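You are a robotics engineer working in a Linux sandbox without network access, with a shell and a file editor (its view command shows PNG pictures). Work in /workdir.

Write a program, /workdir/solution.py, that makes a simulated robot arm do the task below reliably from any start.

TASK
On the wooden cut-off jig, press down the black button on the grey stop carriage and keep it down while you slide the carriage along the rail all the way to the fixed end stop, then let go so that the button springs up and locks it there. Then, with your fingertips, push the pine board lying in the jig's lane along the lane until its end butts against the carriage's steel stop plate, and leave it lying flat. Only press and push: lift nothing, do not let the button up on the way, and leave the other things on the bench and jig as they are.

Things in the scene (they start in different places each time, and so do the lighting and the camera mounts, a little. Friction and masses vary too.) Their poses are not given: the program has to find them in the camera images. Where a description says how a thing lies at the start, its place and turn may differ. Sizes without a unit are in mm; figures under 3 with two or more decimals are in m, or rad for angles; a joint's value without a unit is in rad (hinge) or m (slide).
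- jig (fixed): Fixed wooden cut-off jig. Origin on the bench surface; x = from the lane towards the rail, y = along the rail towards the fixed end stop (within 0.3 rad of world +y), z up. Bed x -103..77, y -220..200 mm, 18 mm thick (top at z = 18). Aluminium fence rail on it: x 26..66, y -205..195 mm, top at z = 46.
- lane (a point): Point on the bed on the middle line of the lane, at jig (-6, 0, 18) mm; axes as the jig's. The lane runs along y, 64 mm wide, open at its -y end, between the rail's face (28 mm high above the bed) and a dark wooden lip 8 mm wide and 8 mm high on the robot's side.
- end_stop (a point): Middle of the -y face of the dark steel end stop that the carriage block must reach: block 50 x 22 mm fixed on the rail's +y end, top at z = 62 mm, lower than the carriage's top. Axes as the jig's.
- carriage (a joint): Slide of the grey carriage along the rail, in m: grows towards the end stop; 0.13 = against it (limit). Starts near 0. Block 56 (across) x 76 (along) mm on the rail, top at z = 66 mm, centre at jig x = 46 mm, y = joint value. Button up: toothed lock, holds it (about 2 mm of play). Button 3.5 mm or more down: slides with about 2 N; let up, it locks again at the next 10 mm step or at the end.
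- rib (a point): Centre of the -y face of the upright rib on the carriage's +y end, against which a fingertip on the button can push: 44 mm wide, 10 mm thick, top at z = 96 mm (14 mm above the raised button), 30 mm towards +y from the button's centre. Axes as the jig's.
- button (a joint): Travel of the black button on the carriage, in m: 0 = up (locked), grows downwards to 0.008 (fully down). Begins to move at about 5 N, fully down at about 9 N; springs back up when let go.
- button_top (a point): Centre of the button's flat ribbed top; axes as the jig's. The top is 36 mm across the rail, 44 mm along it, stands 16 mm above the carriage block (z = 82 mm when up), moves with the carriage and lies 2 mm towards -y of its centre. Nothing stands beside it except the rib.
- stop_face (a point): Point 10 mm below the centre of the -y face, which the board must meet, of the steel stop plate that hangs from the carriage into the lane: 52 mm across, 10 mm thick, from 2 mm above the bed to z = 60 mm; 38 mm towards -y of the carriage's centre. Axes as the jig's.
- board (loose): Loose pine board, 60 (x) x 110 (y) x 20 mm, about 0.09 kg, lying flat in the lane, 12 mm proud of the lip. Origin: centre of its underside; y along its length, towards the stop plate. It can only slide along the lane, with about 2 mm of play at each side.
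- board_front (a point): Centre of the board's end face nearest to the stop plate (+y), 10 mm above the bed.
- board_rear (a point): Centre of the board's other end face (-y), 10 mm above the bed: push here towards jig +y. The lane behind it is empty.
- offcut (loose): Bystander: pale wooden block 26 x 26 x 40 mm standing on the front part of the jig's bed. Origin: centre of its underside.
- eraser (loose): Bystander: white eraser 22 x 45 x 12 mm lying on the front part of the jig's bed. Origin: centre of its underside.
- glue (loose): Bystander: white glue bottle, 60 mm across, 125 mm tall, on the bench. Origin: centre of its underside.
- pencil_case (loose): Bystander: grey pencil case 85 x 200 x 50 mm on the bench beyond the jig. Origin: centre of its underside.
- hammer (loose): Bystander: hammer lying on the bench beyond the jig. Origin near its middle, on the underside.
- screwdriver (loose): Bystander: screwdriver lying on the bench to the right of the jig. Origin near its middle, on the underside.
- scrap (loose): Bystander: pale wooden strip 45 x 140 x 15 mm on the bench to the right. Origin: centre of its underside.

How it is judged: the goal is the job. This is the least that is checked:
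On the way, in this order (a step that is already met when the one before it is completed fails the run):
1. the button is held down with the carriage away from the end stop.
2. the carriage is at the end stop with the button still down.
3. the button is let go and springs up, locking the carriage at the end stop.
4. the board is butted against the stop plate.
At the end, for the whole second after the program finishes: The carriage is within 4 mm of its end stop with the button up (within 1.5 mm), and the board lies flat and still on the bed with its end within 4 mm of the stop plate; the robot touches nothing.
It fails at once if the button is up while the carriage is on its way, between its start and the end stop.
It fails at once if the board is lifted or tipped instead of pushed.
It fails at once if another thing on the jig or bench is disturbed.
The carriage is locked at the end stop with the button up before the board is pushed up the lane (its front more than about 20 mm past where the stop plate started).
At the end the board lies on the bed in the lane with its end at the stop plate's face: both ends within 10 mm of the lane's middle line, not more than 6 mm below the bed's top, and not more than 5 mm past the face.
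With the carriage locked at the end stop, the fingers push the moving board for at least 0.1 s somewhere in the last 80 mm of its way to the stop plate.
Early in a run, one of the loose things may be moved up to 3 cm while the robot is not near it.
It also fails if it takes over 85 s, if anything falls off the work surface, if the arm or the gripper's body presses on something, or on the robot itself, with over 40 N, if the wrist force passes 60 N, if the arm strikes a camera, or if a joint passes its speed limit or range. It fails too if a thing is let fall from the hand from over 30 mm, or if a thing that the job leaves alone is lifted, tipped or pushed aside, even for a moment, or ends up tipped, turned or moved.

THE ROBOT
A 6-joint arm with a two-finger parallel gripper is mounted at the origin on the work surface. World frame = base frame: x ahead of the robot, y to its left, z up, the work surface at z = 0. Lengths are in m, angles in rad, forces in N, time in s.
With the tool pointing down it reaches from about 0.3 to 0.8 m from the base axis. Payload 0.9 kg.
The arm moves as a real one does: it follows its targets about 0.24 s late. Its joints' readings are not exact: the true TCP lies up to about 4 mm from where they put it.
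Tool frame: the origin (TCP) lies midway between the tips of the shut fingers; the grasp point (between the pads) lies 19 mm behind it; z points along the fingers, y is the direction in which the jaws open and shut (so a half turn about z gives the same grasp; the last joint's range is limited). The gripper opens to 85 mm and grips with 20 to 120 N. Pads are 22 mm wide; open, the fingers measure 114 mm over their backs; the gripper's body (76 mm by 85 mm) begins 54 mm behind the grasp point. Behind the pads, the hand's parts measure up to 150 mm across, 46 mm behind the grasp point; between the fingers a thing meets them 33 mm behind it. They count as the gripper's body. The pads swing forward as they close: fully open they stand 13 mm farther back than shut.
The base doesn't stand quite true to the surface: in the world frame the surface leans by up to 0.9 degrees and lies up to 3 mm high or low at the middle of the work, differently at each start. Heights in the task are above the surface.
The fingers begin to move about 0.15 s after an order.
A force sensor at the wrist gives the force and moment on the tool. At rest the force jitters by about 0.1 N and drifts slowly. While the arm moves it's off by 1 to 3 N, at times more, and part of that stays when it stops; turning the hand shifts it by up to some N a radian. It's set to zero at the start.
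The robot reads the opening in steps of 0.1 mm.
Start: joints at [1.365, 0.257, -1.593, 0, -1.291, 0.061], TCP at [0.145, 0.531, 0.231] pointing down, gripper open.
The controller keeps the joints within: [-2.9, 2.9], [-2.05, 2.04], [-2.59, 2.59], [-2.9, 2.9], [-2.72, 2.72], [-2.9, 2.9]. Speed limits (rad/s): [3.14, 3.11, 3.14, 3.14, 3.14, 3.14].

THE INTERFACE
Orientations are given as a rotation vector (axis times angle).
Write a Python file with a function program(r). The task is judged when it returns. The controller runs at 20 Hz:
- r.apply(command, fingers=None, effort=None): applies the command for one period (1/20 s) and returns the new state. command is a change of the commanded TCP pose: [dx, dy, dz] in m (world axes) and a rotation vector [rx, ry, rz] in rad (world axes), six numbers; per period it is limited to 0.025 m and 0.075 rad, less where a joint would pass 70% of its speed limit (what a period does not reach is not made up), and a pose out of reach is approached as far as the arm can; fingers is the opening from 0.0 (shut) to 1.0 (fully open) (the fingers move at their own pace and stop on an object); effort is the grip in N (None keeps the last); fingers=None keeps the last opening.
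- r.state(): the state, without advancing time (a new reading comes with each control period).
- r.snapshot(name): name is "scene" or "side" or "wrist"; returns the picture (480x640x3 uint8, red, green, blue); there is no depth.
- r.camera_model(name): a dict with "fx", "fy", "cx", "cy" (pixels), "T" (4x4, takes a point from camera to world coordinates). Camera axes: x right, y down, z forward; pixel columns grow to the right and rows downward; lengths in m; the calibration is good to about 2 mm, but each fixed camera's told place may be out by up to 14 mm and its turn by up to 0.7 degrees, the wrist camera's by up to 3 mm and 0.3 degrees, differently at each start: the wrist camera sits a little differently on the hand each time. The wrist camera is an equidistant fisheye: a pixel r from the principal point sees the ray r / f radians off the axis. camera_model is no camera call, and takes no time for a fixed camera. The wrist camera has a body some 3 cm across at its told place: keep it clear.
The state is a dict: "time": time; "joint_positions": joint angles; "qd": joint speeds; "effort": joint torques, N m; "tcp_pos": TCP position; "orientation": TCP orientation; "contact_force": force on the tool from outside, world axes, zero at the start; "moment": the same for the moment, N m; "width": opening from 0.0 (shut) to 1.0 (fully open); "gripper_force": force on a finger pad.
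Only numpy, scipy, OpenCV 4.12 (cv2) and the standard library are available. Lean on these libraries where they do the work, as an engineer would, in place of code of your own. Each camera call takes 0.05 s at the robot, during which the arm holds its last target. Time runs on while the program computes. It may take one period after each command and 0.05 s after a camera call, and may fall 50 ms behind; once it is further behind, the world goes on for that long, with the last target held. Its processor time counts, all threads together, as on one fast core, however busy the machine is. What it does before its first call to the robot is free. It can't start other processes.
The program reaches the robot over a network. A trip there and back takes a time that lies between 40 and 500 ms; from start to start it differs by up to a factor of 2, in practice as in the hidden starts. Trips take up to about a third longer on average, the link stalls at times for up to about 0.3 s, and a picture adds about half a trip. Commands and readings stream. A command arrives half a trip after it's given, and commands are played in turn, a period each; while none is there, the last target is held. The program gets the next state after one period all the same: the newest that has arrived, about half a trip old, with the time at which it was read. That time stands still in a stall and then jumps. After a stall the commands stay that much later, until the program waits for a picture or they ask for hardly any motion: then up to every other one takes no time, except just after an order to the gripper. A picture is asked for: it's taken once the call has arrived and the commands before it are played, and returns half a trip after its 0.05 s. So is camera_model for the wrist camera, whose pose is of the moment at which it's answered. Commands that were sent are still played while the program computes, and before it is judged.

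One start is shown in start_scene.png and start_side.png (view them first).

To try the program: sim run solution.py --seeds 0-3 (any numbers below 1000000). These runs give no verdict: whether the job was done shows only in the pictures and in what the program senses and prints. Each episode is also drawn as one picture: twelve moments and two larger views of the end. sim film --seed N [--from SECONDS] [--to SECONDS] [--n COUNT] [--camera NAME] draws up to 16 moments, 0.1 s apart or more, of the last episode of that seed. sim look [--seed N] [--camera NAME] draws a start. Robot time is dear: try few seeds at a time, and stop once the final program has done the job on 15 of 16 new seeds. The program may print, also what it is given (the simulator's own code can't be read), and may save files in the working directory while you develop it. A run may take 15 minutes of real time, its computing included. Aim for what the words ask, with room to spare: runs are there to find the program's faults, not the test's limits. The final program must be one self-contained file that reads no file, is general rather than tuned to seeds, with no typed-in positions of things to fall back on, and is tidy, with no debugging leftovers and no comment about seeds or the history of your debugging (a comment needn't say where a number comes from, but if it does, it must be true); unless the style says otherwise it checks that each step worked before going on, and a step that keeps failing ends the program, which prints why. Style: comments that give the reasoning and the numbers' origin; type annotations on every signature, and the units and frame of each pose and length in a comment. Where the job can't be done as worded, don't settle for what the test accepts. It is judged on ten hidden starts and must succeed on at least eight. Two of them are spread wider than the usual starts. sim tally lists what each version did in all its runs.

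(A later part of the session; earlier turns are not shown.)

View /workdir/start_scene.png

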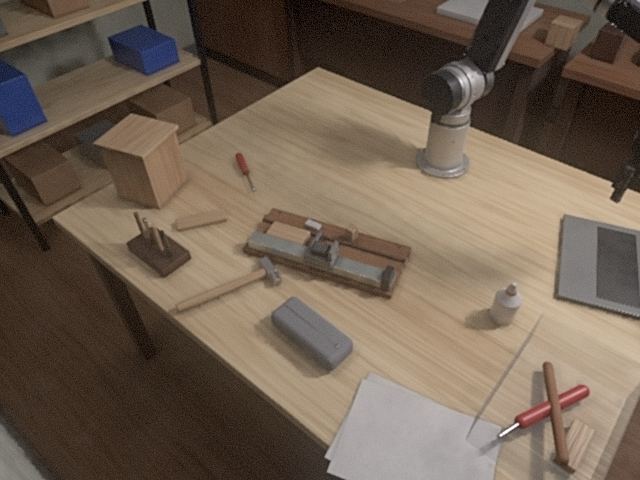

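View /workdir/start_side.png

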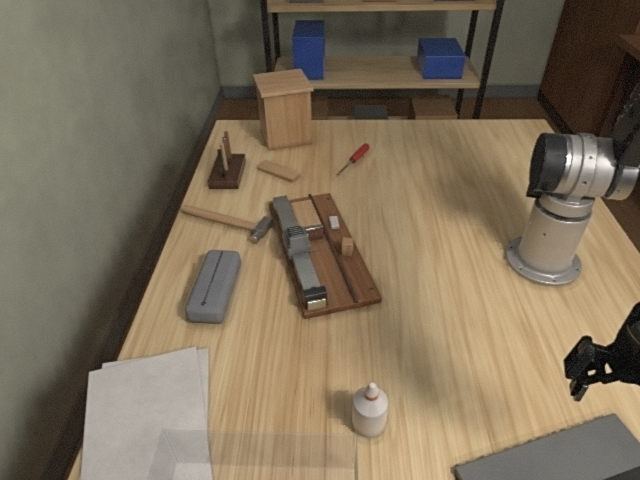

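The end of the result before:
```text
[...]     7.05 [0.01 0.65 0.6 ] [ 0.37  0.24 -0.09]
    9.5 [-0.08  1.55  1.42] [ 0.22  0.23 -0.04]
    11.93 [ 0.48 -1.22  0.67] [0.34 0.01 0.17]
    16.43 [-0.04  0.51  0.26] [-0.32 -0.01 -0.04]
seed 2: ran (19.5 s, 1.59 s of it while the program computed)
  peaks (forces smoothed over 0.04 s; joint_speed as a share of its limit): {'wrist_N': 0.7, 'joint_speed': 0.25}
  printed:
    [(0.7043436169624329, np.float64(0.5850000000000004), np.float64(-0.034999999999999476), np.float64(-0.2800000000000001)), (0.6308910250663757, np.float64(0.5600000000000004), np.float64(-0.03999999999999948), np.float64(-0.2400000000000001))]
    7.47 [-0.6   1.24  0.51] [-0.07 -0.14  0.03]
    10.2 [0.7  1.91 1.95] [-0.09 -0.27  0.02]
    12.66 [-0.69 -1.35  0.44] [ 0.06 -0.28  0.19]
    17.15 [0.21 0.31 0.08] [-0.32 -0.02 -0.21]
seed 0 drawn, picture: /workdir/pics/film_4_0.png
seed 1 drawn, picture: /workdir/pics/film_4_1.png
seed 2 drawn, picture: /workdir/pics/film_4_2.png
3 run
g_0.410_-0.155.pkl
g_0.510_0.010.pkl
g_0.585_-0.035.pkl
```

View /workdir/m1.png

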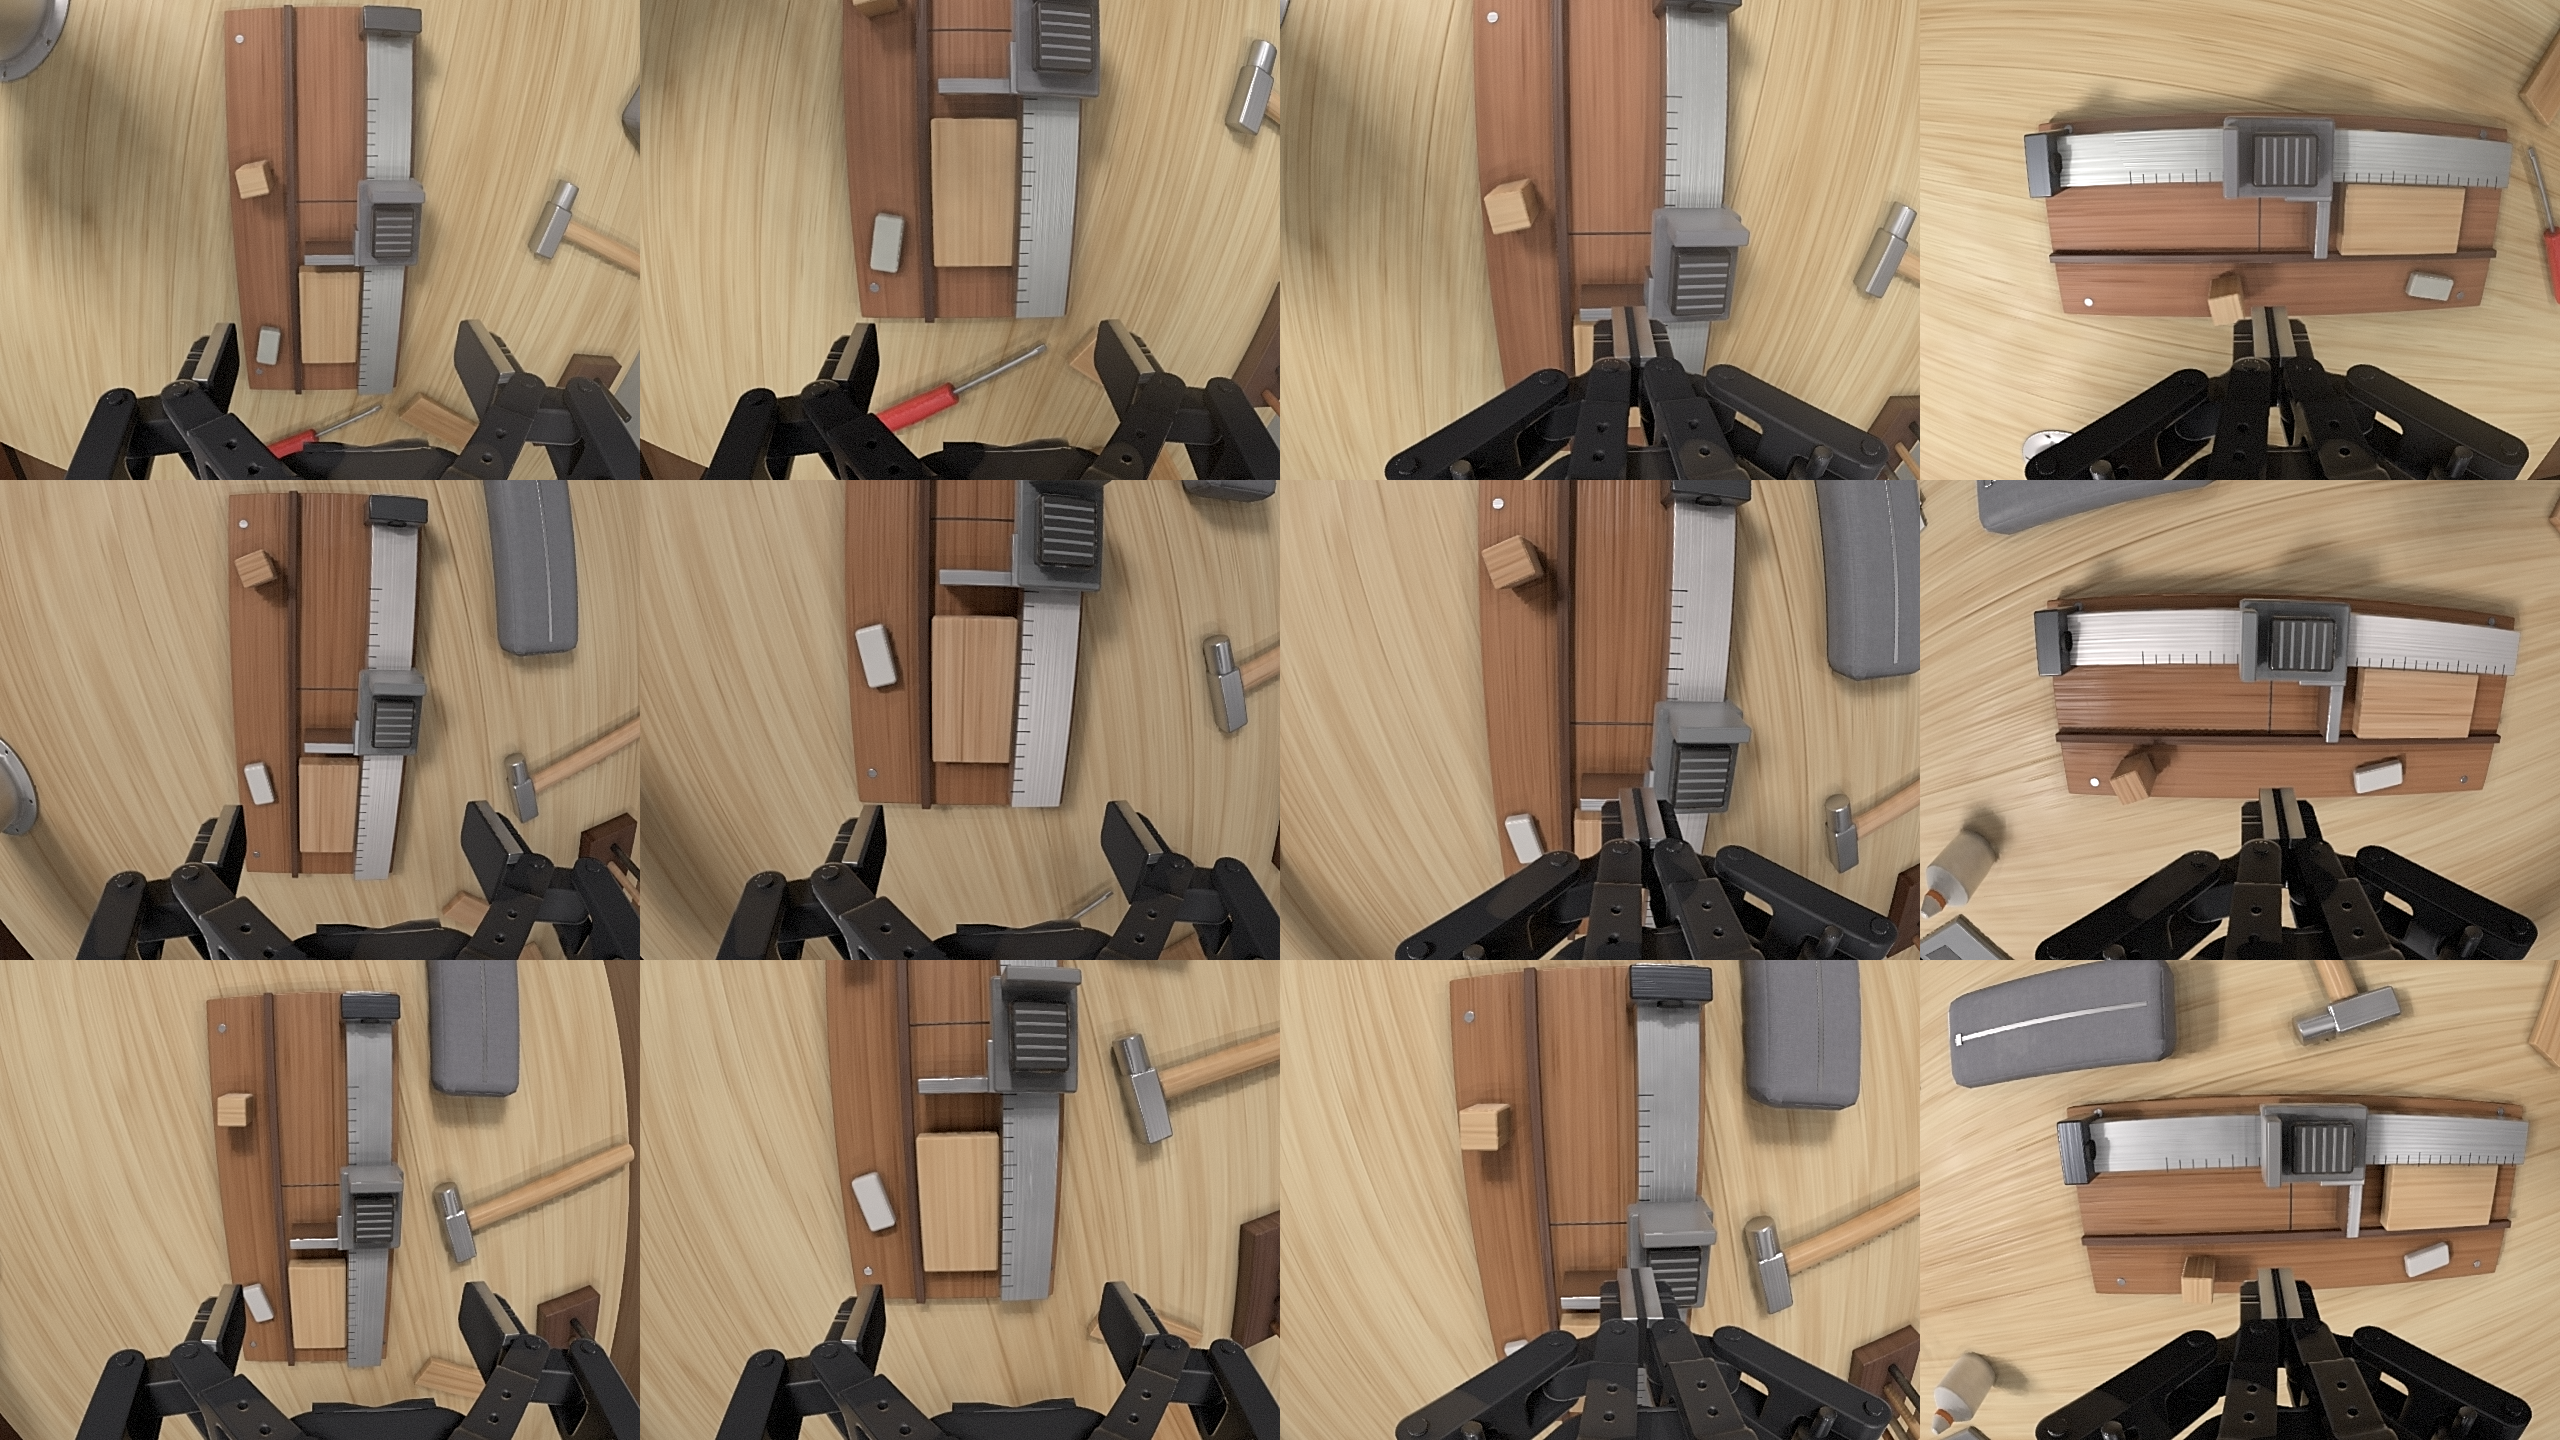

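```bash
cd /workdir; cat > dev/vision.py <<'E'
from __future__ import annotations

from dataclasses import dataclass
from typing import Any, Callable

import cv2
import numpy as np
from scipy.ndimage import map_coordinates
from scipy.optimize import least_squares
from scipy.spatial.transform import Rotation

Array = np.ndarray

# ---- Dimensions from the task description: m, jig frame ----------------------------------
BED_X, BED_Y, BED_Z = (-0.103, 0.077), (-0.220, 0.200), 0.018
RAIL_X, RAIL_Y, RAIL_Z = (0.026, 0.066), (-0.205, 0.195), 0.046
RAIL_MID = 0.046
LANE_MID = -0.006
TRAVEL = 0.130                      # carriage position at the end stop
STOP_X, STOP_Y, STOP_Z = (0.021, 0.071), (0.168, 0.190), 0.062   # end stop block
BUTTON_Z, BUTTON_STROKE = 0.082, 0.008
BOARD_LENGTH, BOARD_Z = 0.110, 0.038
# y from the carriage's centre:
BUTTON_Y = (-0.024, 0.020)
RIB_Y = 0.028
PLATE_Y, PLATE_Z = (-0.038, -0.028), 0.060


class Failure(Exception):
    """A step did not work; the message says why."""


@dataclass
class Jig:
    """Pose of the jig: origin in m and axes, both in the world frame."""
    origin: Array
    axes: Rotation

    def world(self, points: Any) -> Array:
        """Points in m, jig frame -> world frame."""
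        return np.asarray(points) @ self.axes.as_matrix().T + self.origin

    def local(self, points: Any) -> Array:
        """Points in m, world frame -> jig frame."""
        return (np.asarray(points) - self.origin) @ self.axes.as_matrix()


def colour_features(rgb: Array) -> Array:
    """Redness, yellowness and brightness. Logs make steps in them independent of the light."""
    log = np.log(rgb.astype(np.float32) + 8.0)
    return np.stack([3.0 * (log[..., 0] - log[..., 1]), 1.5 * (log[..., 1] - log[..., 2]),
                     0.5 * log[..., 1]], axis=-1)


BENCH, BED, METAL, PINE, DARK = colour_features(np.array(
    [[185, 160, 120], [135, 88, 62], [140, 140, 138], [195, 160, 118], [65, 65, 65]]))


@dataclass
class View:
    """A picture's colour features with the model of the camera that took it."""
    features: Array
    model: dict
    fisheye: bool

    def project(self, points: Array) -> Array:
        """Points in m, world frame -> pixels (column, row)."""
        pose = np.asarray(self.model["T"])
        p = (points - pose[:3, 3]) @ pose[:3, :3]
        if self.fisheye:
            rho = np.hypot(p[..., 0], p[..., 1]) + 1e-12
            scale = np.arctan2(rho, p[..., 2]) / rho
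        else:
            scale = 1.0 / np.maximum(p[..., 2], 1e-3)
        return np.stack([self.model["cx"] + self.model["fx"] * scale * p[..., 0],
                         self.model["cy"] + self.model["fy"] * scale * p[..., 1]], axis=-1)

    def sample(self, pixels: Array) -> Array:
        """Features at a two-dimensional array of pixels."""
        return cv2.remap(self.features, pixels.astype(np.float32), None, cv2.INTER_LINEAR,
                         borderMode=cv2.BORDER_REPLICATE)

    def contains(self, pixels: Array, margin: float) -> Array:
        size = np.array(self.features.shape[1::-1])
        return np.all((pixels > margin) & (pixels < size - 1 - margin), axis=-1)


def make_view(rgb: Array, model: dict, fisheye: bool) -> View:
    return View(colour_features(cv2.GaussianBlur(rgb.astype(np.float32), (0, 0), 0.8)), model, fisheye)


def match_jig(view: View, centre: Array, span: Array, yaws: Array, cell: float) -> tuple[float, Jig]:
    """Best correlation of a plan of the jig with the view, unwarped to a plan of the bench."""
    half = np.round(np.array([0.16, 0.25]) / cell).astype(int)
    reach = half + np.round(span / cell).astype(int)
    gx, gy = np.meshgrid(*(c + cell * np.arange(-n, n + 1) for c, n in zip(centre, reach)), indexing="ij")
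    plan = view.sample(view.project(np.dstack([gx, gy, np.full_like(gx, 0.025)])))
    tx, ty = np.meshgrid(*(cell * np.arange(-n, n + 1) for n in half), indexing="ij")
    best = (-1.0, Jig(np.zeros(3), Rotation.identity()))
    for yaw in yaws:
        x, y = tx * np.cos(yaw) + ty * np.sin(yaw), ty * np.cos(yaw) - tx * np.sin(yaw)
        template = np.tile(BENCH, tx.shape + (1,))
        for colour, (x0, x1), (y0, y1) in ((BED, BED_X, BED_Y), (METAL, RAIL_X, RAIL_Y),
                                           (PINE, (-0.036, 0.024), (-0.17, -0.08))):
            template[(x > x0) & (x < x1) & (y > y0) & (y < y1)] = colour
        scores = cv2.matchTemplate(plan, template, cv2.TM_CCOEFF_NORMED)
        i, j = np.unravel_index(scores.argmax(), scores.shape)
        if scores[i, j] > best[0]:
            at = (i + half[0], j + half[1])
            best = (float(scores[i, j]), Jig(np.array([gx[at], gy[at], 0.0]), Rotation.from_euler("z", yaw)))
    return best


def jig_edges() -> tuple[Array, Array, Array]:
    """Points on the fixed edges (m, jig frame), their outward normals, and colour steps."""
    edges = [
        ((BED_X[0], -0.21, BED_Z), (BED_X[0], 0.19, BED_Z), (-1, 0), BED, BENCH),
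        ((-0.098, BED_Y[0], BED_Z), (0.015, BED_Y[0], BED_Z), (0, -1), BED, BENCH),
        ((-0.098, BED_Y[1], BED_Z), (0.010, BED_Y[1], BED_Z), (0, 1), BED, BENCH),
        ((RAIL_X[0], -0.19, RAIL_Z), (RAIL_X[0], 0.16, RAIL_Z), (-1, 0), METAL, BED),
        ((RAIL_X[1], -0.19, RAIL_Z), (RAIL_X[1], 0.16, RAIL_Z), (1, 0), METAL, BED),
        ((0.030, RAIL_Y[0], RAIL_Z), (0.062, RAIL_Y[0], RAIL_Z), (0, -1), METAL, BENCH),
        ((0.025, STOP_Y[1], STOP_Z), (0.067, STOP_Y[1], STOP_Z), (0, 1), DARK, BENCH),
    ]
    points, normals, steps = [], [], []
    for start, end, normal, inside, outside in edges:
        count = max(8, round(np.linalg.norm(np.subtract(end, start)) / 0.008))
        points.append(np.linspace(start, end, count))
        normals.append(np.tile([*normal, 0.0], (count, 1)))
        steps.append(np.tile((outside - inside) / np.linalg.norm(outside - inside), (count, 1)))
    return np.vstack(points), np.vstack(normals), np.vstack(steps)


def find_edges(view, jig, search):
    points, normals, steps = jig_edges()
    pixels = view.project(jig.world(points))
    tangent = view.project(jig.world(points + 0.001 * np.cross([0, 0, 1], normals))) - pixels
    across = tangent[:, ::-1] * [1, -1] / np.linalg.norm(tangent, axis=1, keepdims=True)
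    across *= np.sign(np.sum(across * (view.project(jig.world(points + 0.001 * normals)) - pixels), axis=1))[:, None]
    offsets = np.arange(-search - 1.5, search + 1.51, 0.25)
    profile = np.einsum("ijk,ik->ij", view.sample(pixels[:, None] + offsets[:, None] * across[:, None]), steps)
    rise = profile[:, 12:] - profile[:, :-12]
    found = pixels + offsets[6:-6][rise.argmax(axis=1)][:, None] * across
    good = view.contains(found, 3.0) & (rise.max(axis=1) > 0.15)
    return points[good], found[good], across[good]


def fit_jig(views, guess):
    yaw = guess.axes.as_euler("ZYX")[0]
    def pose(p): return Jig(p[:3], Rotation.from_euler("ZYX", p[3:]))
    p = np.array([*guess.origin, yaw, 0, 0])
    for search in (12, 6, 3):
        seen = [find_edges(v, pose(p), search) for v in views]
        def res(p):
            jig = pose(p)
            e = [np.sum((v.project(jig.world(pts)) - f) * a, axis=1) for v, (pts, f, a) in zip(views, seen)]
            return np.concatenate(e + [[p[2] / 0.004, p[4] / 0.01, p[5] / 0.01]])
        fit = least_squares(res, p, loss="cauchy", f_scale=search / 4, x_scale=[1,1,1,5,5,5], max_nfev=15)
        p = fit.x
    return pose(p), np.sum(np.abs(fit.fun[:-3]) < 1.5) / (len(jig_edges()[0]) * len(views)), seen
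E
cat > dev/t1.py <<'E'
import sys,pickle,glob,time; sys.path.insert(0,'dev')
from vision import *
np.set_printoptions(precision=4,suppress=True)
def box(x,y,z): return np.vstack([np.linspace((x[0],y[0],z),(x[1],y[0],z),30),np.linspace((x[1],y[0],z),(x[1],y[1],z),30),np.linspace((x[1],y[1],z),(x[0],y[1],z),30),np.linspace((x[0],y[1],z),(x[0],y[0],z),30)])
outs=[]
for f in sorted(glob.glob('data/g_*')):
    V,c,W=pickle.load(open(f,'rb'))
    t=time.time()
    for im,m,_ in V:
        s,j=match_jig(make_view(im,m,False),np.array([.52,0]),np.array([.28,.36]),np.arange(-.48,.49,.06),.008); print(round(s,2),j.origin,j.axes.as_rotvec()[2])
        if im is V[0][0]: j0=j
    print(time.time()-t);t=time.time()
    vs=[make_view(w[0],w[1],True) for w in W]
    s,j=match_jig(vs[0],j0.origin[:2],np.array([.06,.06]),j0.axes.as_rotvec()[2]+np.arange(-.12,.121,.02),.004); print('w',round(s,2),j.origin,j.axes.as_rotvec()[2],time.time()-t)
    for ids in ([0],[1],[2],[3],[0,1,2,3],[0,1]):
        t=time.time()
        J,q,seen=fit_jig([vs[i] for i in ids],j); print(ids,J.origin,J.axes.as_euler('ZYX'),round(q,2),J.world([.046,0,.082]),round(time.time()-t,2))
    row=[]
    for k in (0,1):
        im=cv2.resize(W[k][0],None,fx=3,fy=3,interpolation=cv2.INTER_CUBIC)
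        for b in (box(BED_X,BED_Y,BED_Z),box(RAIL_X,RAIL_Y,RAIL_Z),box(STOP_X,STOP_Y,STOP_Z),box((.028,.064),BUTTON_Y,BUTTON_Z),box((-.032,.02),PLATE_Y,PLATE_Z),box((.024,.068),(.028,.038),.096)):
            cv2.polylines(im,[np.round(vs[k].project(J.world(b))*3+1).astype(np.int32)],True,(0,255,0),1)
        for u in seen[k][1]: cv2.circle(im,tuple(np.round(u*3+1).astype(int)),2,(0,0,255),-1)
        row.append(im[:1250,540:1440])
    outs.append(np.hstack(row))
for i,o in enumerate(outs): cv2.imwrite(f'm{i}.png',o[...,::-1])
E
OMP_NUM_THREADS=1 python3 dev/t1.py
```

View /workdir/m1.png

```text
0.7 [ 0.408 -0.152  0.   ] 0.24000000000000002
0.44 [ 0.424 -0.16   0.   ] 0.24000000000000002
0.7642090320587158
w 0.7 [ 0.42  -0.172  0.   ] 0.20000000000000007 0.2621450424194336
[0] [ 0.4165 -0.1723  0.0033] [0.2072 0.0011 0.0046] 0.88 [ 0.4617 -0.1631  0.0852] 0.05
[1] [ 0.4166 -0.1733  0.0035] [0.2086 0.0032 0.0045] 0.49 [ 0.4619 -0.1641  0.0853] 0.03
[2] [ 0.4167 -0.1736  0.0022] [0.207  0.0099 0.0058] 0.45 [ 0.4626 -0.1644  0.0837] 0.04
[3] [ 0.417  -0.1689  0.003 ] [ 0.2069 -0.      0.0048] 0.84 [ 0.4621 -0.1599  0.085 ] 0.03
[0, 1, 2, 3] [ 0.4165 -0.1721  0.002 ] [0.2074 0.0124 0.0022] 0.59 [ 0.4625 -0.1625  0.0834] 0.08
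[0, 1] [ 0.4166 -0.1726  0.0039] [ 0.2076 -0.0009  0.0057] 0.69 [ 0.4617 -0.1636  0.086 ] 0.04
0.75 [0.512 0.008 0.   ] -0.3
0.64 [ 0.488 -0.008  0.   ] -0.3
0.6785578727722168
w 0.73 [ 0.508 -0.016  0.   ] -0.29999999999999993 0.30806899070739746
[0] [ 0.5062 -0.0152  0.0049] [-0.2948 -0.0048  0.015 ] 0.86 [ 0.5495 -0.0297  0.0871] 0.02
[1] [ 0.5073 -0.0163  0.0044] [-0.2955 -0.0056  0.0051] 0.5 [ 0.5507 -0.0299  0.0866] 0.03
[2] [ 0.5074 -0.0133  0.0039] [-0.2943  0.0029  0.0124] 0.48 [ 0.5514 -0.0277  0.0857] 0.03
[3] [ 0.5053 -0.0144  0.0046] [-0.2961 -0.004   0.0225] 0.83 [ 0.5485 -0.0295  0.0868] 0.03
[0, 1, 2, 3] [ 0.5065 -0.0155  0.0066] [-0.2939 -0.0212  0.019 ] 0.59 [ 0.5484 -0.0299  0.0896] 0.09
[0, 1] [ 0.5067 -0.0157  0.0057] [-0.2914 -0.014   0.0135] 0.65 [ 0.5493 -0.0297  0.0884] 0.04
0.7 [ 0.584 -0.032  0.   ] -0.24000000000000002
0.62 [ 0.56 -0.04  0.  ] -0.24000000000000002
0.6474990844726562
w 0.71 [ 0.564 -0.068  0.   ] -0.26 0.3110032081604004
[0] [ 0.5622 -0.0728 -0.0009] [-0.2519 -0.0071  0.0143] 0.82 [ 0.6059 -0.0853  0.0814] 0.04
[1] [ 0.5634 -0.0729  0.0014] [-0.2522 -0.022   0.013 ] 0.49 [ 0.6059 -0.085   0.0844] 0.04
[2] [ 0.5622 -0.0728 -0.0005] [-0.2509 -0.0065  0.0132] 0.52 [ 0.6059 -0.0851  0.0818] 0.04
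[3] [ 0.5595 -0.0716 -0.0002] [-0.2519 -0.0089  0.0137] 0.8 [ 0.603  -0.084   0.0823] 0.03
[0, 1, 2, 3] [ 0.5625 -0.0731  0.0006] [-0.2505 -0.0177  0.0168] 0.51 [ 0.6053 -0.0854  0.0834] 0.12
[0, 1] [ 0.5627 -0.0732  0.0006] [-0.25   -0.0192  0.0148] 0.65 [ 0.6055 -0.0854  0.0835] 0.06
```

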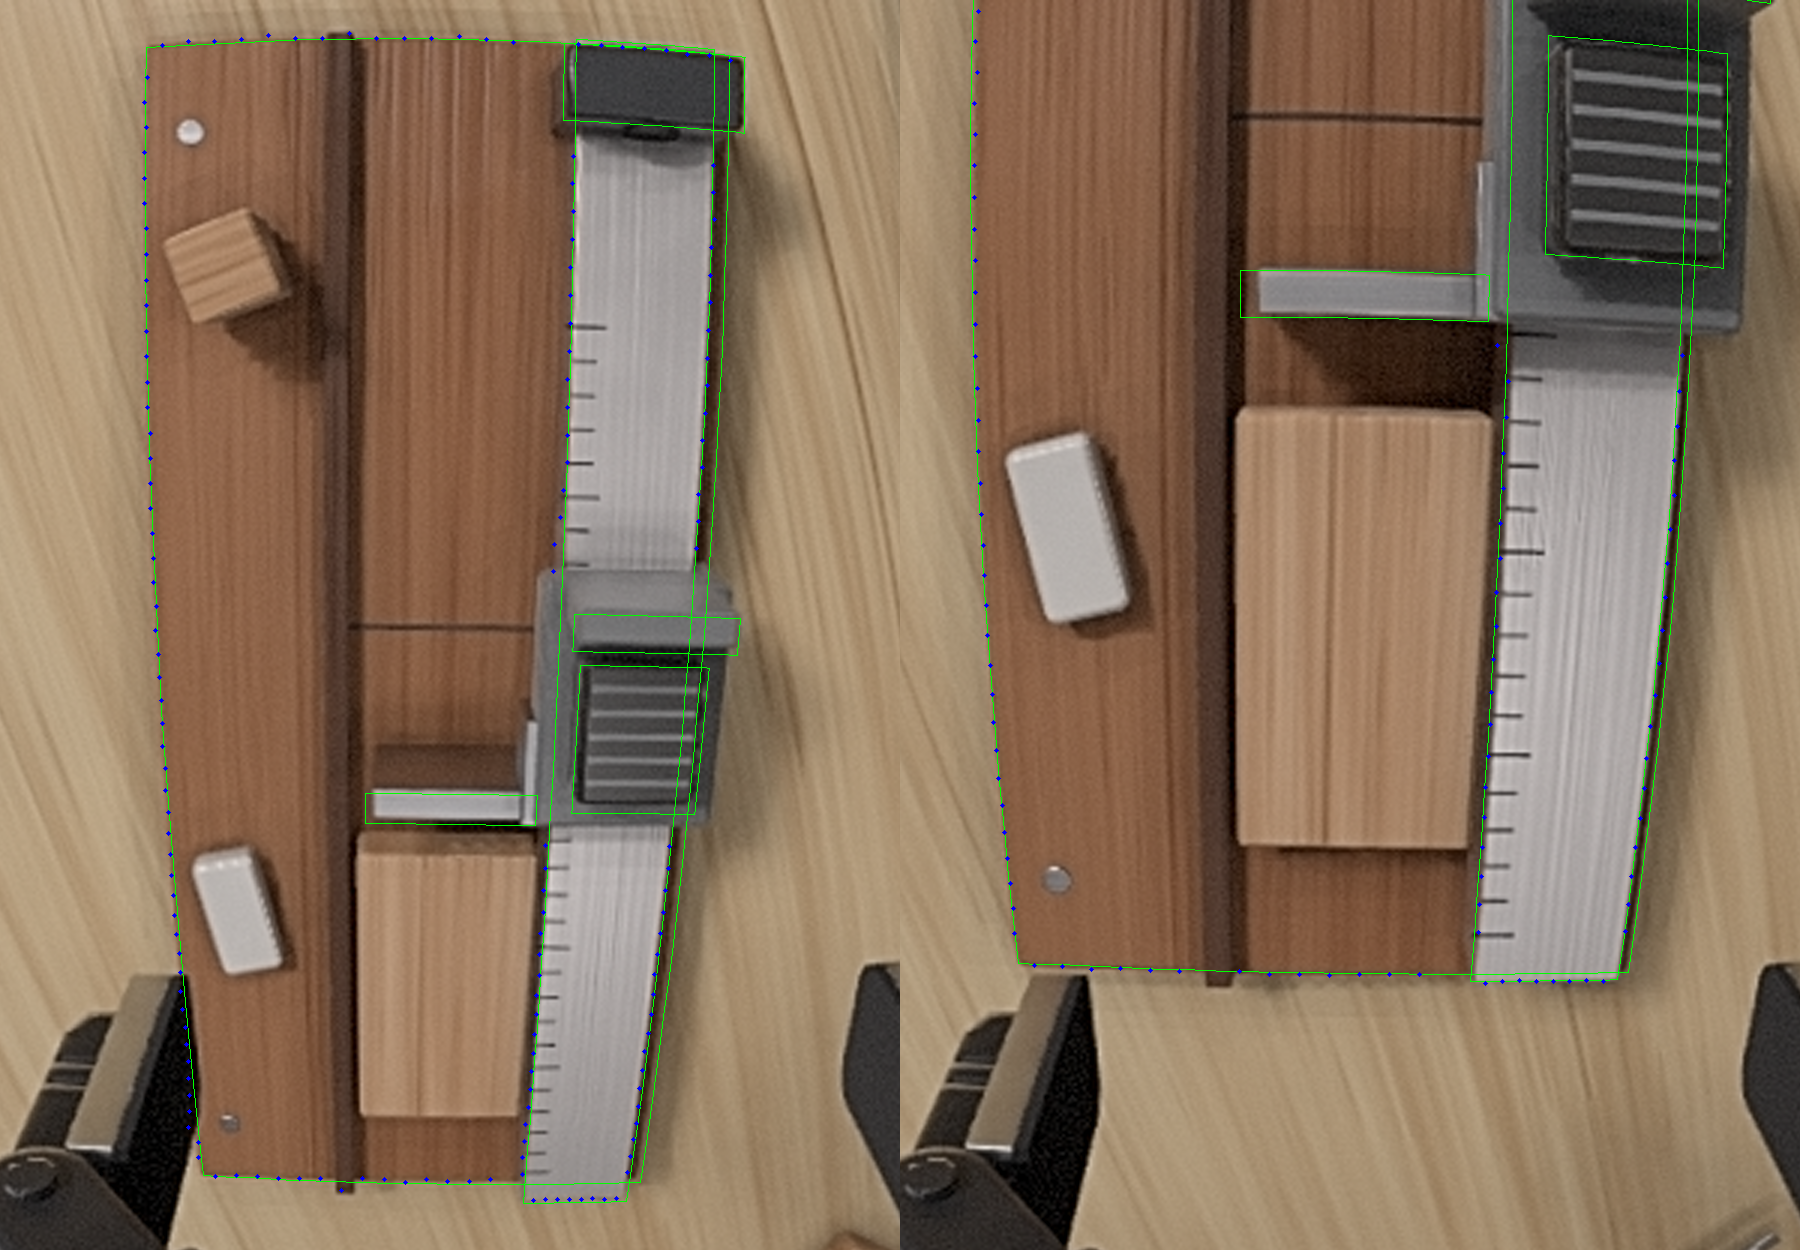

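```bash
cd /workdir; cp dev/vision.py exp.py; sed -i '/^from __future__/d;s/^@dataclass/@dataclass/' exp.py; cat >> exp.py <<'E'
import pickle
Rot=Rotation
def down(yaw): return Rot.from_euler('z',yaw)*Rot.from_euler('x',np.pi)
def program(r):
    s=r.state(); P=[np.array(s['tcp_pos']),Rot.from_rotvec(s['orientation'])]; L=[]; pics=[]
    def step(d,w=np.zeros(3),**k):
        s=r.apply(np.r_[d,w],**k); P[0]=P[0]+d; L.append(np.r_[s['time'],P[0],s['tcp_pos'],s['contact_force'],s['moment'],s['width']]); return s
    def hold(n):
        for k in range(n): s=step(np.zeros(3))
        return s
    def move(p,R=None,v=0.25,**kw):
        R=P[1] if R is None else R
        d=p-P[0]; w=(R*P[1].inv()).as_rotvec()
        n=int(max(np.linalg.norm(d)/v,np.linalg.norm(w)/0.8,0.3)*20*1.5)+1
        for k in np.diff((1-np.cos(np.linspace(0,np.pi,n+1)))/2): step(d*k,w*k,**kw)
        P[1]=R
    def look():
        a=r.snapshot('wrist'),r.camera_model('wrist'); pics.append(a); return make_view(*a,True)
    v=make_view(r.snapshot('side'),r.camera_model('side'),False)
    s,j=match_jig(v,np.array([.52,0]),np.array([.28,.36]),np.arange(-.48,.49,.06),.008)
    yaw=j.axes.as_rotvec()[2]
    move(j.world([0,-.02,.26]),down(yaw+np.pi/2)); hold(25)
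    v=look()
    s,j=match_jig(v,j.origin[:2],np.array([.06,.06]),yaw+np.arange(-.12,.121,.02),.004)
    J,q,_=fit_jig([v],j); print(q,J.origin,J.axes.as_euler('ZYX'))
    yaw=J.axes.as_euler('ZYX')[0]; ey=J.axes.apply([0,1,0]); ez=np.array([0,0,1.])
    move(J.world([.046,.008,.11]),down(yaw+np.pi/2),fingers=0.,effort=60); hold(10)
    move(J.world([.046,.008,.09])); s=hold(20); look(); f0=s['contact_force']
    for i in range(200):
        s=step(-ez*.004/20)
        if s['contact_force'][2]-f0[2]>12: break
    s=hold(30); look(); print(s['contact_force']-f0)
    for i in range(110): step(ey*.02/20)
    s=hold(20); f1=s['contact_force']
    for i in range(220):
        s=step(ey*.004/20)
        if (s['contact_force']-f0)@ey<-10: break
    hold(30); look()
    for i in range(100): step(ez*.005/20)
    move(P[0]+[0,0,.08],fingers=1.); hold(25); look()
    pickle.dump((np.array(L),J.origin,J.axes.as_matrix(),pics),open(f'data/e_{J.origin[0]:.3f}.pkl','wb'))
E
sim run exp.py --seeds 0; python3 -c "import matplotlib; print(matplotlib.__version__)"
```

```text
seed 0: ran (42.09 s, 0.39 s of it while the program computed)
  peaks (forces smoothed over 0.04 s; joint_speed as a share of its limit): {'wrist_N': 41.95, 'joint_speed': 0.2}
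  printed:
    0.7362637362637363 [ 0.5071752  -0.01297452  0.00672129] [-0.29453754 -0.01736727  0.00891244]
    [-7.18586021  4.01519707 24.36403635]
seed 0 drawn, picture: /workdir/pics/film_5_0.png
1 run
Traceback (most recent call last):
  File "<string>", line 1, in <module>
    import matplotlib; print(matplotlib.__version__)
    ^^^^^^^^^^^^^^^^^
ModuleNotFoundError: No module named 'matplotlib'
```

```bash
cd /workdir; cat > dev/show.py <<'E'
import pickle,sys,numpy as np,cv2
L,o,R,pics=pickle.load(open(sys.argv[1],'rb'))
np.set_printoptions(precision=1,suppress=True,linewidth=200)
t0=float(sys.argv[2]); k=int(sys.argv[3])
for l in L[L[:,0]>t0][::k]:
    print(f"{l[0]:.2f}",(l[1:4]-o)@R*1e3,(l[4:7]-o)@R*1e3,l[7:10]@R)
im=[p[0] for p in pics]
while len(im)%3: im.append(im[0]*0)
cv2.imwrite('m1.png',np.vstack([np.hstack(im[i:i+3]) for i in range(0,len(im),3)])[...,::-1])
E
python3 dev/show.py data/e_0.507.pkl 9.5 4
```

View /workdir/m1.png

```text
10.20 [46.   8.  89.8] [46.   8.3 90.5] [-0.1 -0.1  0.2]
10.39 [46.  8. 89.] [46.   8.3 90.5] [-0.  -0.1  0.1]
10.60 [46.   8.  88.2] [46.   8.3 90.5] [ 0.1 -0.   0.3]
10.79 [46.   8.  87.4] [46.   8.3 89.9] [-0.2 -0.2  0.2]
10.93 [45.9  8.  86.6] [45.9  8.3 89.4] [-0.  -0.   0.1]
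11.18 [45.9  8.  85.8] [45.9  8.3 88.5] [-0.2 -0.  -0. ]
11.38 [45.9  8.  85. ] [45.9  8.3 87.6] [-0.2 -0.1  0. ]
11.60 [45.9  7.9 84.2] [45.9  8.3 86.8] [-0.2  0.1  0.1]
11.80 [45.9  7.9 83.4] [45.9  8.3 86. ] [0.1 0.1 0.2]
12.00 [45.9  7.9 82.6] [45.9  8.3 85.2] [0.1 0.1 0. ]
12.18 [45.9  7.9 81.8] [45.9  8.3 84.4] [0.1 0.1 0.1]
12.40 [45.8  7.9 81. ] [45.9  8.2 83.6] [-0.2  0.2  0.1]
12.55 [45.8  7.9 80.2] [45.9  8.2 83. ] [-0.   0.2  0.2]
12.77 [45.8  7.9 79.4] [45.8  8.2 82.1] [-0.   0.2  0.2]
12.98 [45.8  7.9 78.6] [45.8  8.2 81.3] [0.1 0.  0.3]
13.19 [45.8  7.9 77.8] [45.8  8.2 80.4] [0.1 0.2 0.2]
13.40 [45.8  7.9 77. ] [45.8  8.2 79.8] [-0.9  0.4  3.7]
13.60 [45.8  7.9 76.2] [45.9  8.3 79.3] [-2.   0.4  5.1]
13.79 [45.7  7.9 75.4] [45.9  8.2 78.3] [-1.9  0.5  5.6]
13.99 [45.7  7.9 74.6] [45.8  8.2 77.6] [-2.2  0.8  6.2]
14.20 [45.7  7.9 73.8] [45.9  8.2 76.8] [-2.2  1.   6.4]
14.40 [45.7  7.8 73. ] [45.8  8.3 76. ] [-2.3  0.9  6.7]
14.58 [45.7  7.8 72.2] [45.8  8.2 75.4] [-2.5  1.2  6.9]
14.79 [45.7  7.8 71.4] [45.8  8.2 74.6] [-2.7  1.3  7.4]
14.97 [45.7  7.8 70.6] [45.8  8.2 73.9] [-2.9  1.5  7.7]
15.18 [45.6  7.8 69.8] [45.8  8.2 73.1] [-3.1  1.6  8.2]
15.38 [45.6  7.8 69. ] [45.8  8.2 72.4] [-3.1  1.5  8.5]
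15.60 [45.6  7.8 68.2] [45.8  8.2 71.6] [-3.8  1.8 12.3]
15.78 [45.6  7.8 68.2] [45.9  8.3 71.6] [-5.3  2.  16.6]
15.96 [45.6  7.8 68.2] [45.9  8.2 71.5] [-6.6  2.  21.4]
16.18 [45.6  7.8 68.2] [45.9  8.3 71.5] [-7.7  2.  24.3]
16.38 [45.6  7.8 68.2] [45.9  8.3 71.5] [-7.7  2.  24.6]
16.60 [45.6  7.8 68.2] [45.9  8.3 71.5] [-7.7  2.  24.7]
16.75 [45.6  7.8 68.2] [45.9  8.3 71.5] [-7.8  2.1 24.7]
17.00 [45.6  7.8 68.2] [45.9  8.3 71.5] [-7.7  2.  24.7]
17.92 [45.6  9.8 68.2] [45.9  8.3 71.5] [-7.8  2.  24.7]
18.08 [45.6 13.8 68.2] [45.9  8.3 71.5] [-7.7  2.  24.6]
18.32 [45.6 17.8 68.2] [45.9  8.3 71.4] [-7.8  1.7 29. ]
18.51 [45.6 21.8 68.2] [45.9  9.3 71.3] [-7.2 -2.1 32.7]
18.72 [45.6 25.8 68.2] [45.9 13.  71.3] [-9.6 -2.1 34.8]
18.92 [45.6 29.8 68.2] [46.  16.3 71.3] [-9.7 -2.1 35. ]
19.12 [45.6 33.8 68.2] [45.9 20.2 71.3] [-10.2  -2.1  35.3]
19.32 [45.6 37.8 68.2] [46.  24.3 71.3] [-10.2  -2.2  34.9]
19.52 [45.6 41.8 68.2] [45.9 28.3 71.3] [-10.2  -2.2  35.1]
19.73 [45.6 45.8 68.2] [45.9 32.3 71.3] [-10.5  -2.1  35.2]
19.88 [45.6 49.8 68.2] [45.9 35.5 71.3] [-10.7  -2.2  34.9]
20.12 [45.6 53.8 68.2] [45.9 40.2 71.3] [-10.5  -2.1  35. ]
20.29 [45.6 57.8 68.2] [45.9 43.7 71.3] [-10.6  -2.1  35.1]
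20.51 [45.6 61.8 68.2] [45.8 48.  71.3] [-10.7  -2.2  34.9]
20.73 [45.6 65.8 68.2] [45.8 52.3 71.3] [-10.9  -2.   34.7]
20.89 [45.6 69.8 68.2] [45.8 55.7 71.3] [-10.8  -2.3  34.8]
21.11 [45.6 73.8 68.2] [45.8 60.  71.3] [-10.7  -2.   35.1]
21.31 [45.6 77.8 68.2] [45.8 64.  71.3] [-11.4  -2.   34.7]
21.52 [45.6 81.8 68.2] [45.8 68.2 71.3] [-11.3  -2.1  34.8]
21.72 [45.6 85.8 68.2] [45.8 72.2 71.3] [-11.2  -2.1  34.8]
21.90 [45.6 89.8 68.2] [45.8 75.9 71.3] [-11.4  -2.1  35. ]
22.08 [45.6 93.8 68.2] [45.8 79.5 71.3] [-11.3  -2.1  35. ]
22.15 [45.6 97.8 68.2] [45.7 80.9 71.3] [-11.5  -2.   34.5]
22.49 [ 45.6 101.8  68.2] [45.7 87.7 71.3] [-11.8  -2.   34.7]
22.70 [ 45.6 105.8  68.2] [45.7 90.8 71.3] [-11.6  -2.   34.6]
22.92 [ 45.6 109.8  68.2] [45.7 94.8 71.3] [-11.9  -2.   34.9]
23.12 [ 45.6 113.8  68.2] [45.7 98.7 71.3] [-12.   -2.   34.6]
23.32 [ 45.6 117.8  68.2] [ 45.6 102.7  71.3] [-12.   -2.   34.5]
23.49 [ 45.6 117.8  68.2] [ 45.7 106.2  71.3] [-12.1  -1.7  34.6]
23.73 [ 45.6 117.8  68.2] [ 45.6 110.9  71.3] [-12.2  -2.2  34.7]
23.87 [ 45.6 117.8  68.2] [ 45.6 113.6  71.3] [-12.3  -1.9  34.7]
24.06 [ 45.6 117.8  68.2] [ 45.6 115.2  71.3] [-12.2  -1.9  34.2]
24.31 [ 45.6 117.8  68.2] [ 45.6 115.5  71.3] [-12.2  -2.   34.3]
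24.50 [ 45.6 118.6  68.2] [ 45.6 115.5  71.3] [-12.1  -2.1  34.3]
24.73 [ 45.6 119.4  68.2] [ 45.6 115.6  71.3] [-12.5  -2.   34.4]
24.90 [ 45.6 120.2  68.2] [ 45.6 115.9  71.3] [-12.2  -2.   34.4]
25.12 [ 45.6 121.   68.2] [ 45.6 116.7  71.3] [-12.3  -2.1  34.3]
25.32 [ 45.6 121.8  68.2] [ 45.6 117.5  71.4] [-12.4  -2.   34.4]
25.49 [ 45.6 122.6  68.2] [ 45.6 118.2  71.3] [-12.2  -1.9  34.4]
25.68 [ 45.6 123.4  68.2] [ 45.6 119.   71.3] [-12.5  -2.   34.4]
25.78 [ 45.6 124.2  68.2] [ 45.6 119.4  71.3] [-12.3  -1.9  34.6]
26.12 [ 45.6 125.   68.2] [ 45.6 120.7  71.3] [-12.3  -2.1  34.6]
26.25 [ 45.6 125.8  68.2] [ 45.6 121.1  71.3] [-12.3  -2.1  34.4]
26.51 [ 45.6 126.6  68.2] [ 45.6 122.2  71.3] [-12.4  -2.1  34.4]
26.69 [ 45.6 127.4  68.2] [ 45.6 123.   71.3] [-12.5  -2.   34.3]
26.91 [ 45.6 128.2  68.2] [ 45.6 123.9  71.4] [-12.5  -2.1  34.2]
26.92 [ 45.6 129.   68.2] [ 45.6 123.9  71.3] [-12.5  -2.1  34.2]
27.32 [ 45.6 129.8  68.2] [ 45.6 125.4  71.3] [-12.3  -1.8  34.3]
27.52 [ 45.6 130.6  68.2] [ 45.6 126.1  71.3] [-12.4  -1.8  34.4]
27.73 [ 45.6 131.4  68.2] [ 45.6 127.1  71.3] [-12.6  -2.   34.2]
27.92 [ 45.6 132.2  68.2] [ 45.6 128.   71.3] [-12.5  -2.1  34.3]
28.09 [ 45.6 133.   68.2] [ 45.6 128.7  71.3] [-12.6  -2.   34.3]
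28.32 [ 45.6 133.8  68.2] [ 45.6 129.6  71.4] [-12.7  -1.9  34.2]
28.42 [ 45.6 134.6  68.2] [ 45.6 130.   71.3] [-12.7  -2.   34.4]
28.68 [ 45.6 135.4  68.2] [ 45.5 131.   71.3] [-12.5  -1.9  34.2]
28.92 [ 45.6 136.2  68.2] [ 45.6 131.5  71.3] [-12.6  -2.   34.1]
29.11 [ 45.6 137.   68.2] [ 45.6 132.4  71.4] [-12.6  -2.   34.3]
29.32 [ 45.6 137.8  68.2] [ 45.6 133.4  71.3] [-12.7  -2.1  34.3]
29.49 [ 45.6 138.6  68.2] [ 45.6 134.1  71.3] [-12.7  -1.9  34.1]
29.71 [ 45.6 139.4  68.2] [ 45.5 135.2  71.3] [-12.6  -2.   34. ]
29.92 [ 45.6 140.2  68.2] [ 45.6 136.   71.4] [-12.8  -1.8  34.1]
30.08 [ 45.6 141.   68.2] [ 45.6 136.6  71.4] [-12.6  -2.   34.1]
30.15 [ 45.6 141.8  68.2] [ 45.6 136.8  71.4] [-12.8  -2.1  34.3]
30.51 [ 45.6 142.6  68.2] [ 45.5 138.   71.3] [-12.   -4.1  34.5]
30.72 [ 45.6 143.4  68.2] [ 45.5 138.1  71.3] [-11.6  -6.9  35.1]
30.86 [ 45.6 144.2  68.2] [ 45.5 138.2  71.3] [-11.5  -8.6  35.7]
31.12 [ 45.6 144.8  68.2] [ 45.5 138.2  71.3] [-11.5 -11.4  36.3]
31.30 [ 45.6 144.8  68.2] [ 45.5 138.3  71.2] [-11.5 -13.   37. ]
31.50 [ 45.6 144.8  68.2] [ 45.5 138.4  71.2] [-11.5 -14.5  37.4]
31.73 [ 45.6 144.8  68.2] [ 45.5 138.4  71.2] [-11.6 -14.9  37.5]
31.82 [ 45.6 144.8  68.2] [ 45.5 138.4  71.2] [-11.5 -14.9  37.6]
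32.12 [ 45.6 144.8  68.2] [ 45.5 138.4  71.2] [-11.6 -14.9  37.6]
32.32 [ 45.6 144.8  68.2] [ 45.5 138.4  71.2] [-11.5 -14.9  37.6]
32.52 [ 45.6 144.8  68.2] [ 45.5 138.4  71.2] [-11.6 -14.9  37.5]
33.35 [ 45.6 144.8  69. ] [ 45.5 138.4  71.2] [-11.5 -14.9  37.6]
33.56 [ 45.7 144.8  70. ] [ 45.5 138.4  71.2] [-11.5 -15.   37.6]
33.71 [ 45.7 144.8  71. ] [ 45.5 138.4  71.2] [-11.  -14.7  37.3]
33.95 [ 45.7 144.8  72. ] [ 45.4 138.3  71.3] [ -9.6 -14.4  32.6]
34.13 [ 45.7 144.8  73. ] [ 45.4 138.3  71.3] [ -8.2 -14.   29.1]
34.36 [ 45.7 144.9  74. ] [ 45.3 138.3  71.4] [ -6.4 -13.4  24.9]
34.56 [ 45.7 144.9  75. ] [ 45.3 138.2  71.4] [ -5.1 -12.9  21.1]
34.74 [ 45.8 144.9  76. ] [ 45.2 138.2  71.5] [ -3.8 -12.4  18.2]
34.96 [ 45.8 144.9  77. ] [ 45.2 138.2  71.5] [ -2.5 -12.1  15.1]
35.16 [ 45.8 144.9  78. ] [ 45.2 138.2  71.6] [ -1.2 -11.5  11.6]
35.33 [ 45.8 144.9  79. ] [ 45.2 138.2  71.7] [-1.1 -9.7  8.8]
35.55 [ 45.8 144.9  80. ] [ 45.1 138.2  72. ] [-0.4 -9.3  8.7]
35.71 [ 45.8 144.9  81. ] [ 45.2 138.2  72.7] [-0.5 -9.2  8.2]
35.92 [ 45.9 144.9  82. ] [ 45.2 138.2  73.7] [-0.6 -8.7  7.8]
36.14 [ 45.9 144.9  83. ] [ 45.2 138.2  74.7] [-0.7 -8.1  7.3]
36.36 [ 45.9 144.9  84. ] [ 45.2 138.5  75.8] [-0.6 -7.4  6.5]
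36.50 [ 45.9 145.   85. ] [ 45.2 138.6  76.4] [-0.5 -7.   6.3]
36.68 [ 45.9 145.   86. ] [ 45.3 138.6  77.3] [-0.6 -6.5  5.8]
36.94 [ 45.9 145.   87. ] [ 45.3 138.9  78.6] [-0.2 -5.8  5.3]
37.14 [ 46. 145.  88.] [ 45.3 139.   79.5] [-0.4 -5.4  4.9]
37.35 [ 46. 145.  89.] [ 45.2 141.8  81.3] [0.1 0.2 0. ]
37.53 [ 46. 145.  90.] [ 45.7 144.3  85.6] [ 0.  -0.  -0.1]
37.73 [ 46.  145.   90.9] [ 45.9 145.   87.8] [-0.  -0.1  0.1]
37.96 [ 46.  145.   91.9] [ 45.9 145.2  89.3] [ 0.1  0.1 -0. ]
38.12 [ 46.1 145.   92.9] [ 46.  145.3  90.2] [-0.1  0.  -0.1]
38.31 [ 46.3 145.2 109.7] [ 46.  145.3  91.2] [ 0.2  0.1 -0.1]
38.55 [ 47.2 145.6 156.7] [ 46.  145.3  92.4] [0.  0.2 0. ]
38.71 [ 47.4 145.7 173.2] [ 46.  145.3  93.3] [ 0.1  0.2 -0.3]
38.91 [ 47.4 145.7 173.2] [ 45.8 145.2 107.3] [ 0.  -0.2 -0.5]
39.15 [ 47.4 145.7 173.2] [ 48.  146.4 153.5] [-0.1  0.5  0.5]
39.33 [ 47.4 145.7 173.2] [ 47.9 146.3 169.8] [-0.3  0.5  0.6]
39.55 [ 47.4 145.7 173.2] [ 47.2 146.  172.4] [ 0.   0.2 -0.1]
39.75 [ 47.4 145.7 173.2] [ 47.3 146.  173.3] [0.  0.2 0.1]
39.93 [ 47.4 145.7 173.2] [ 47.4 146.  173.6] [0.  0.3 0.2]
```

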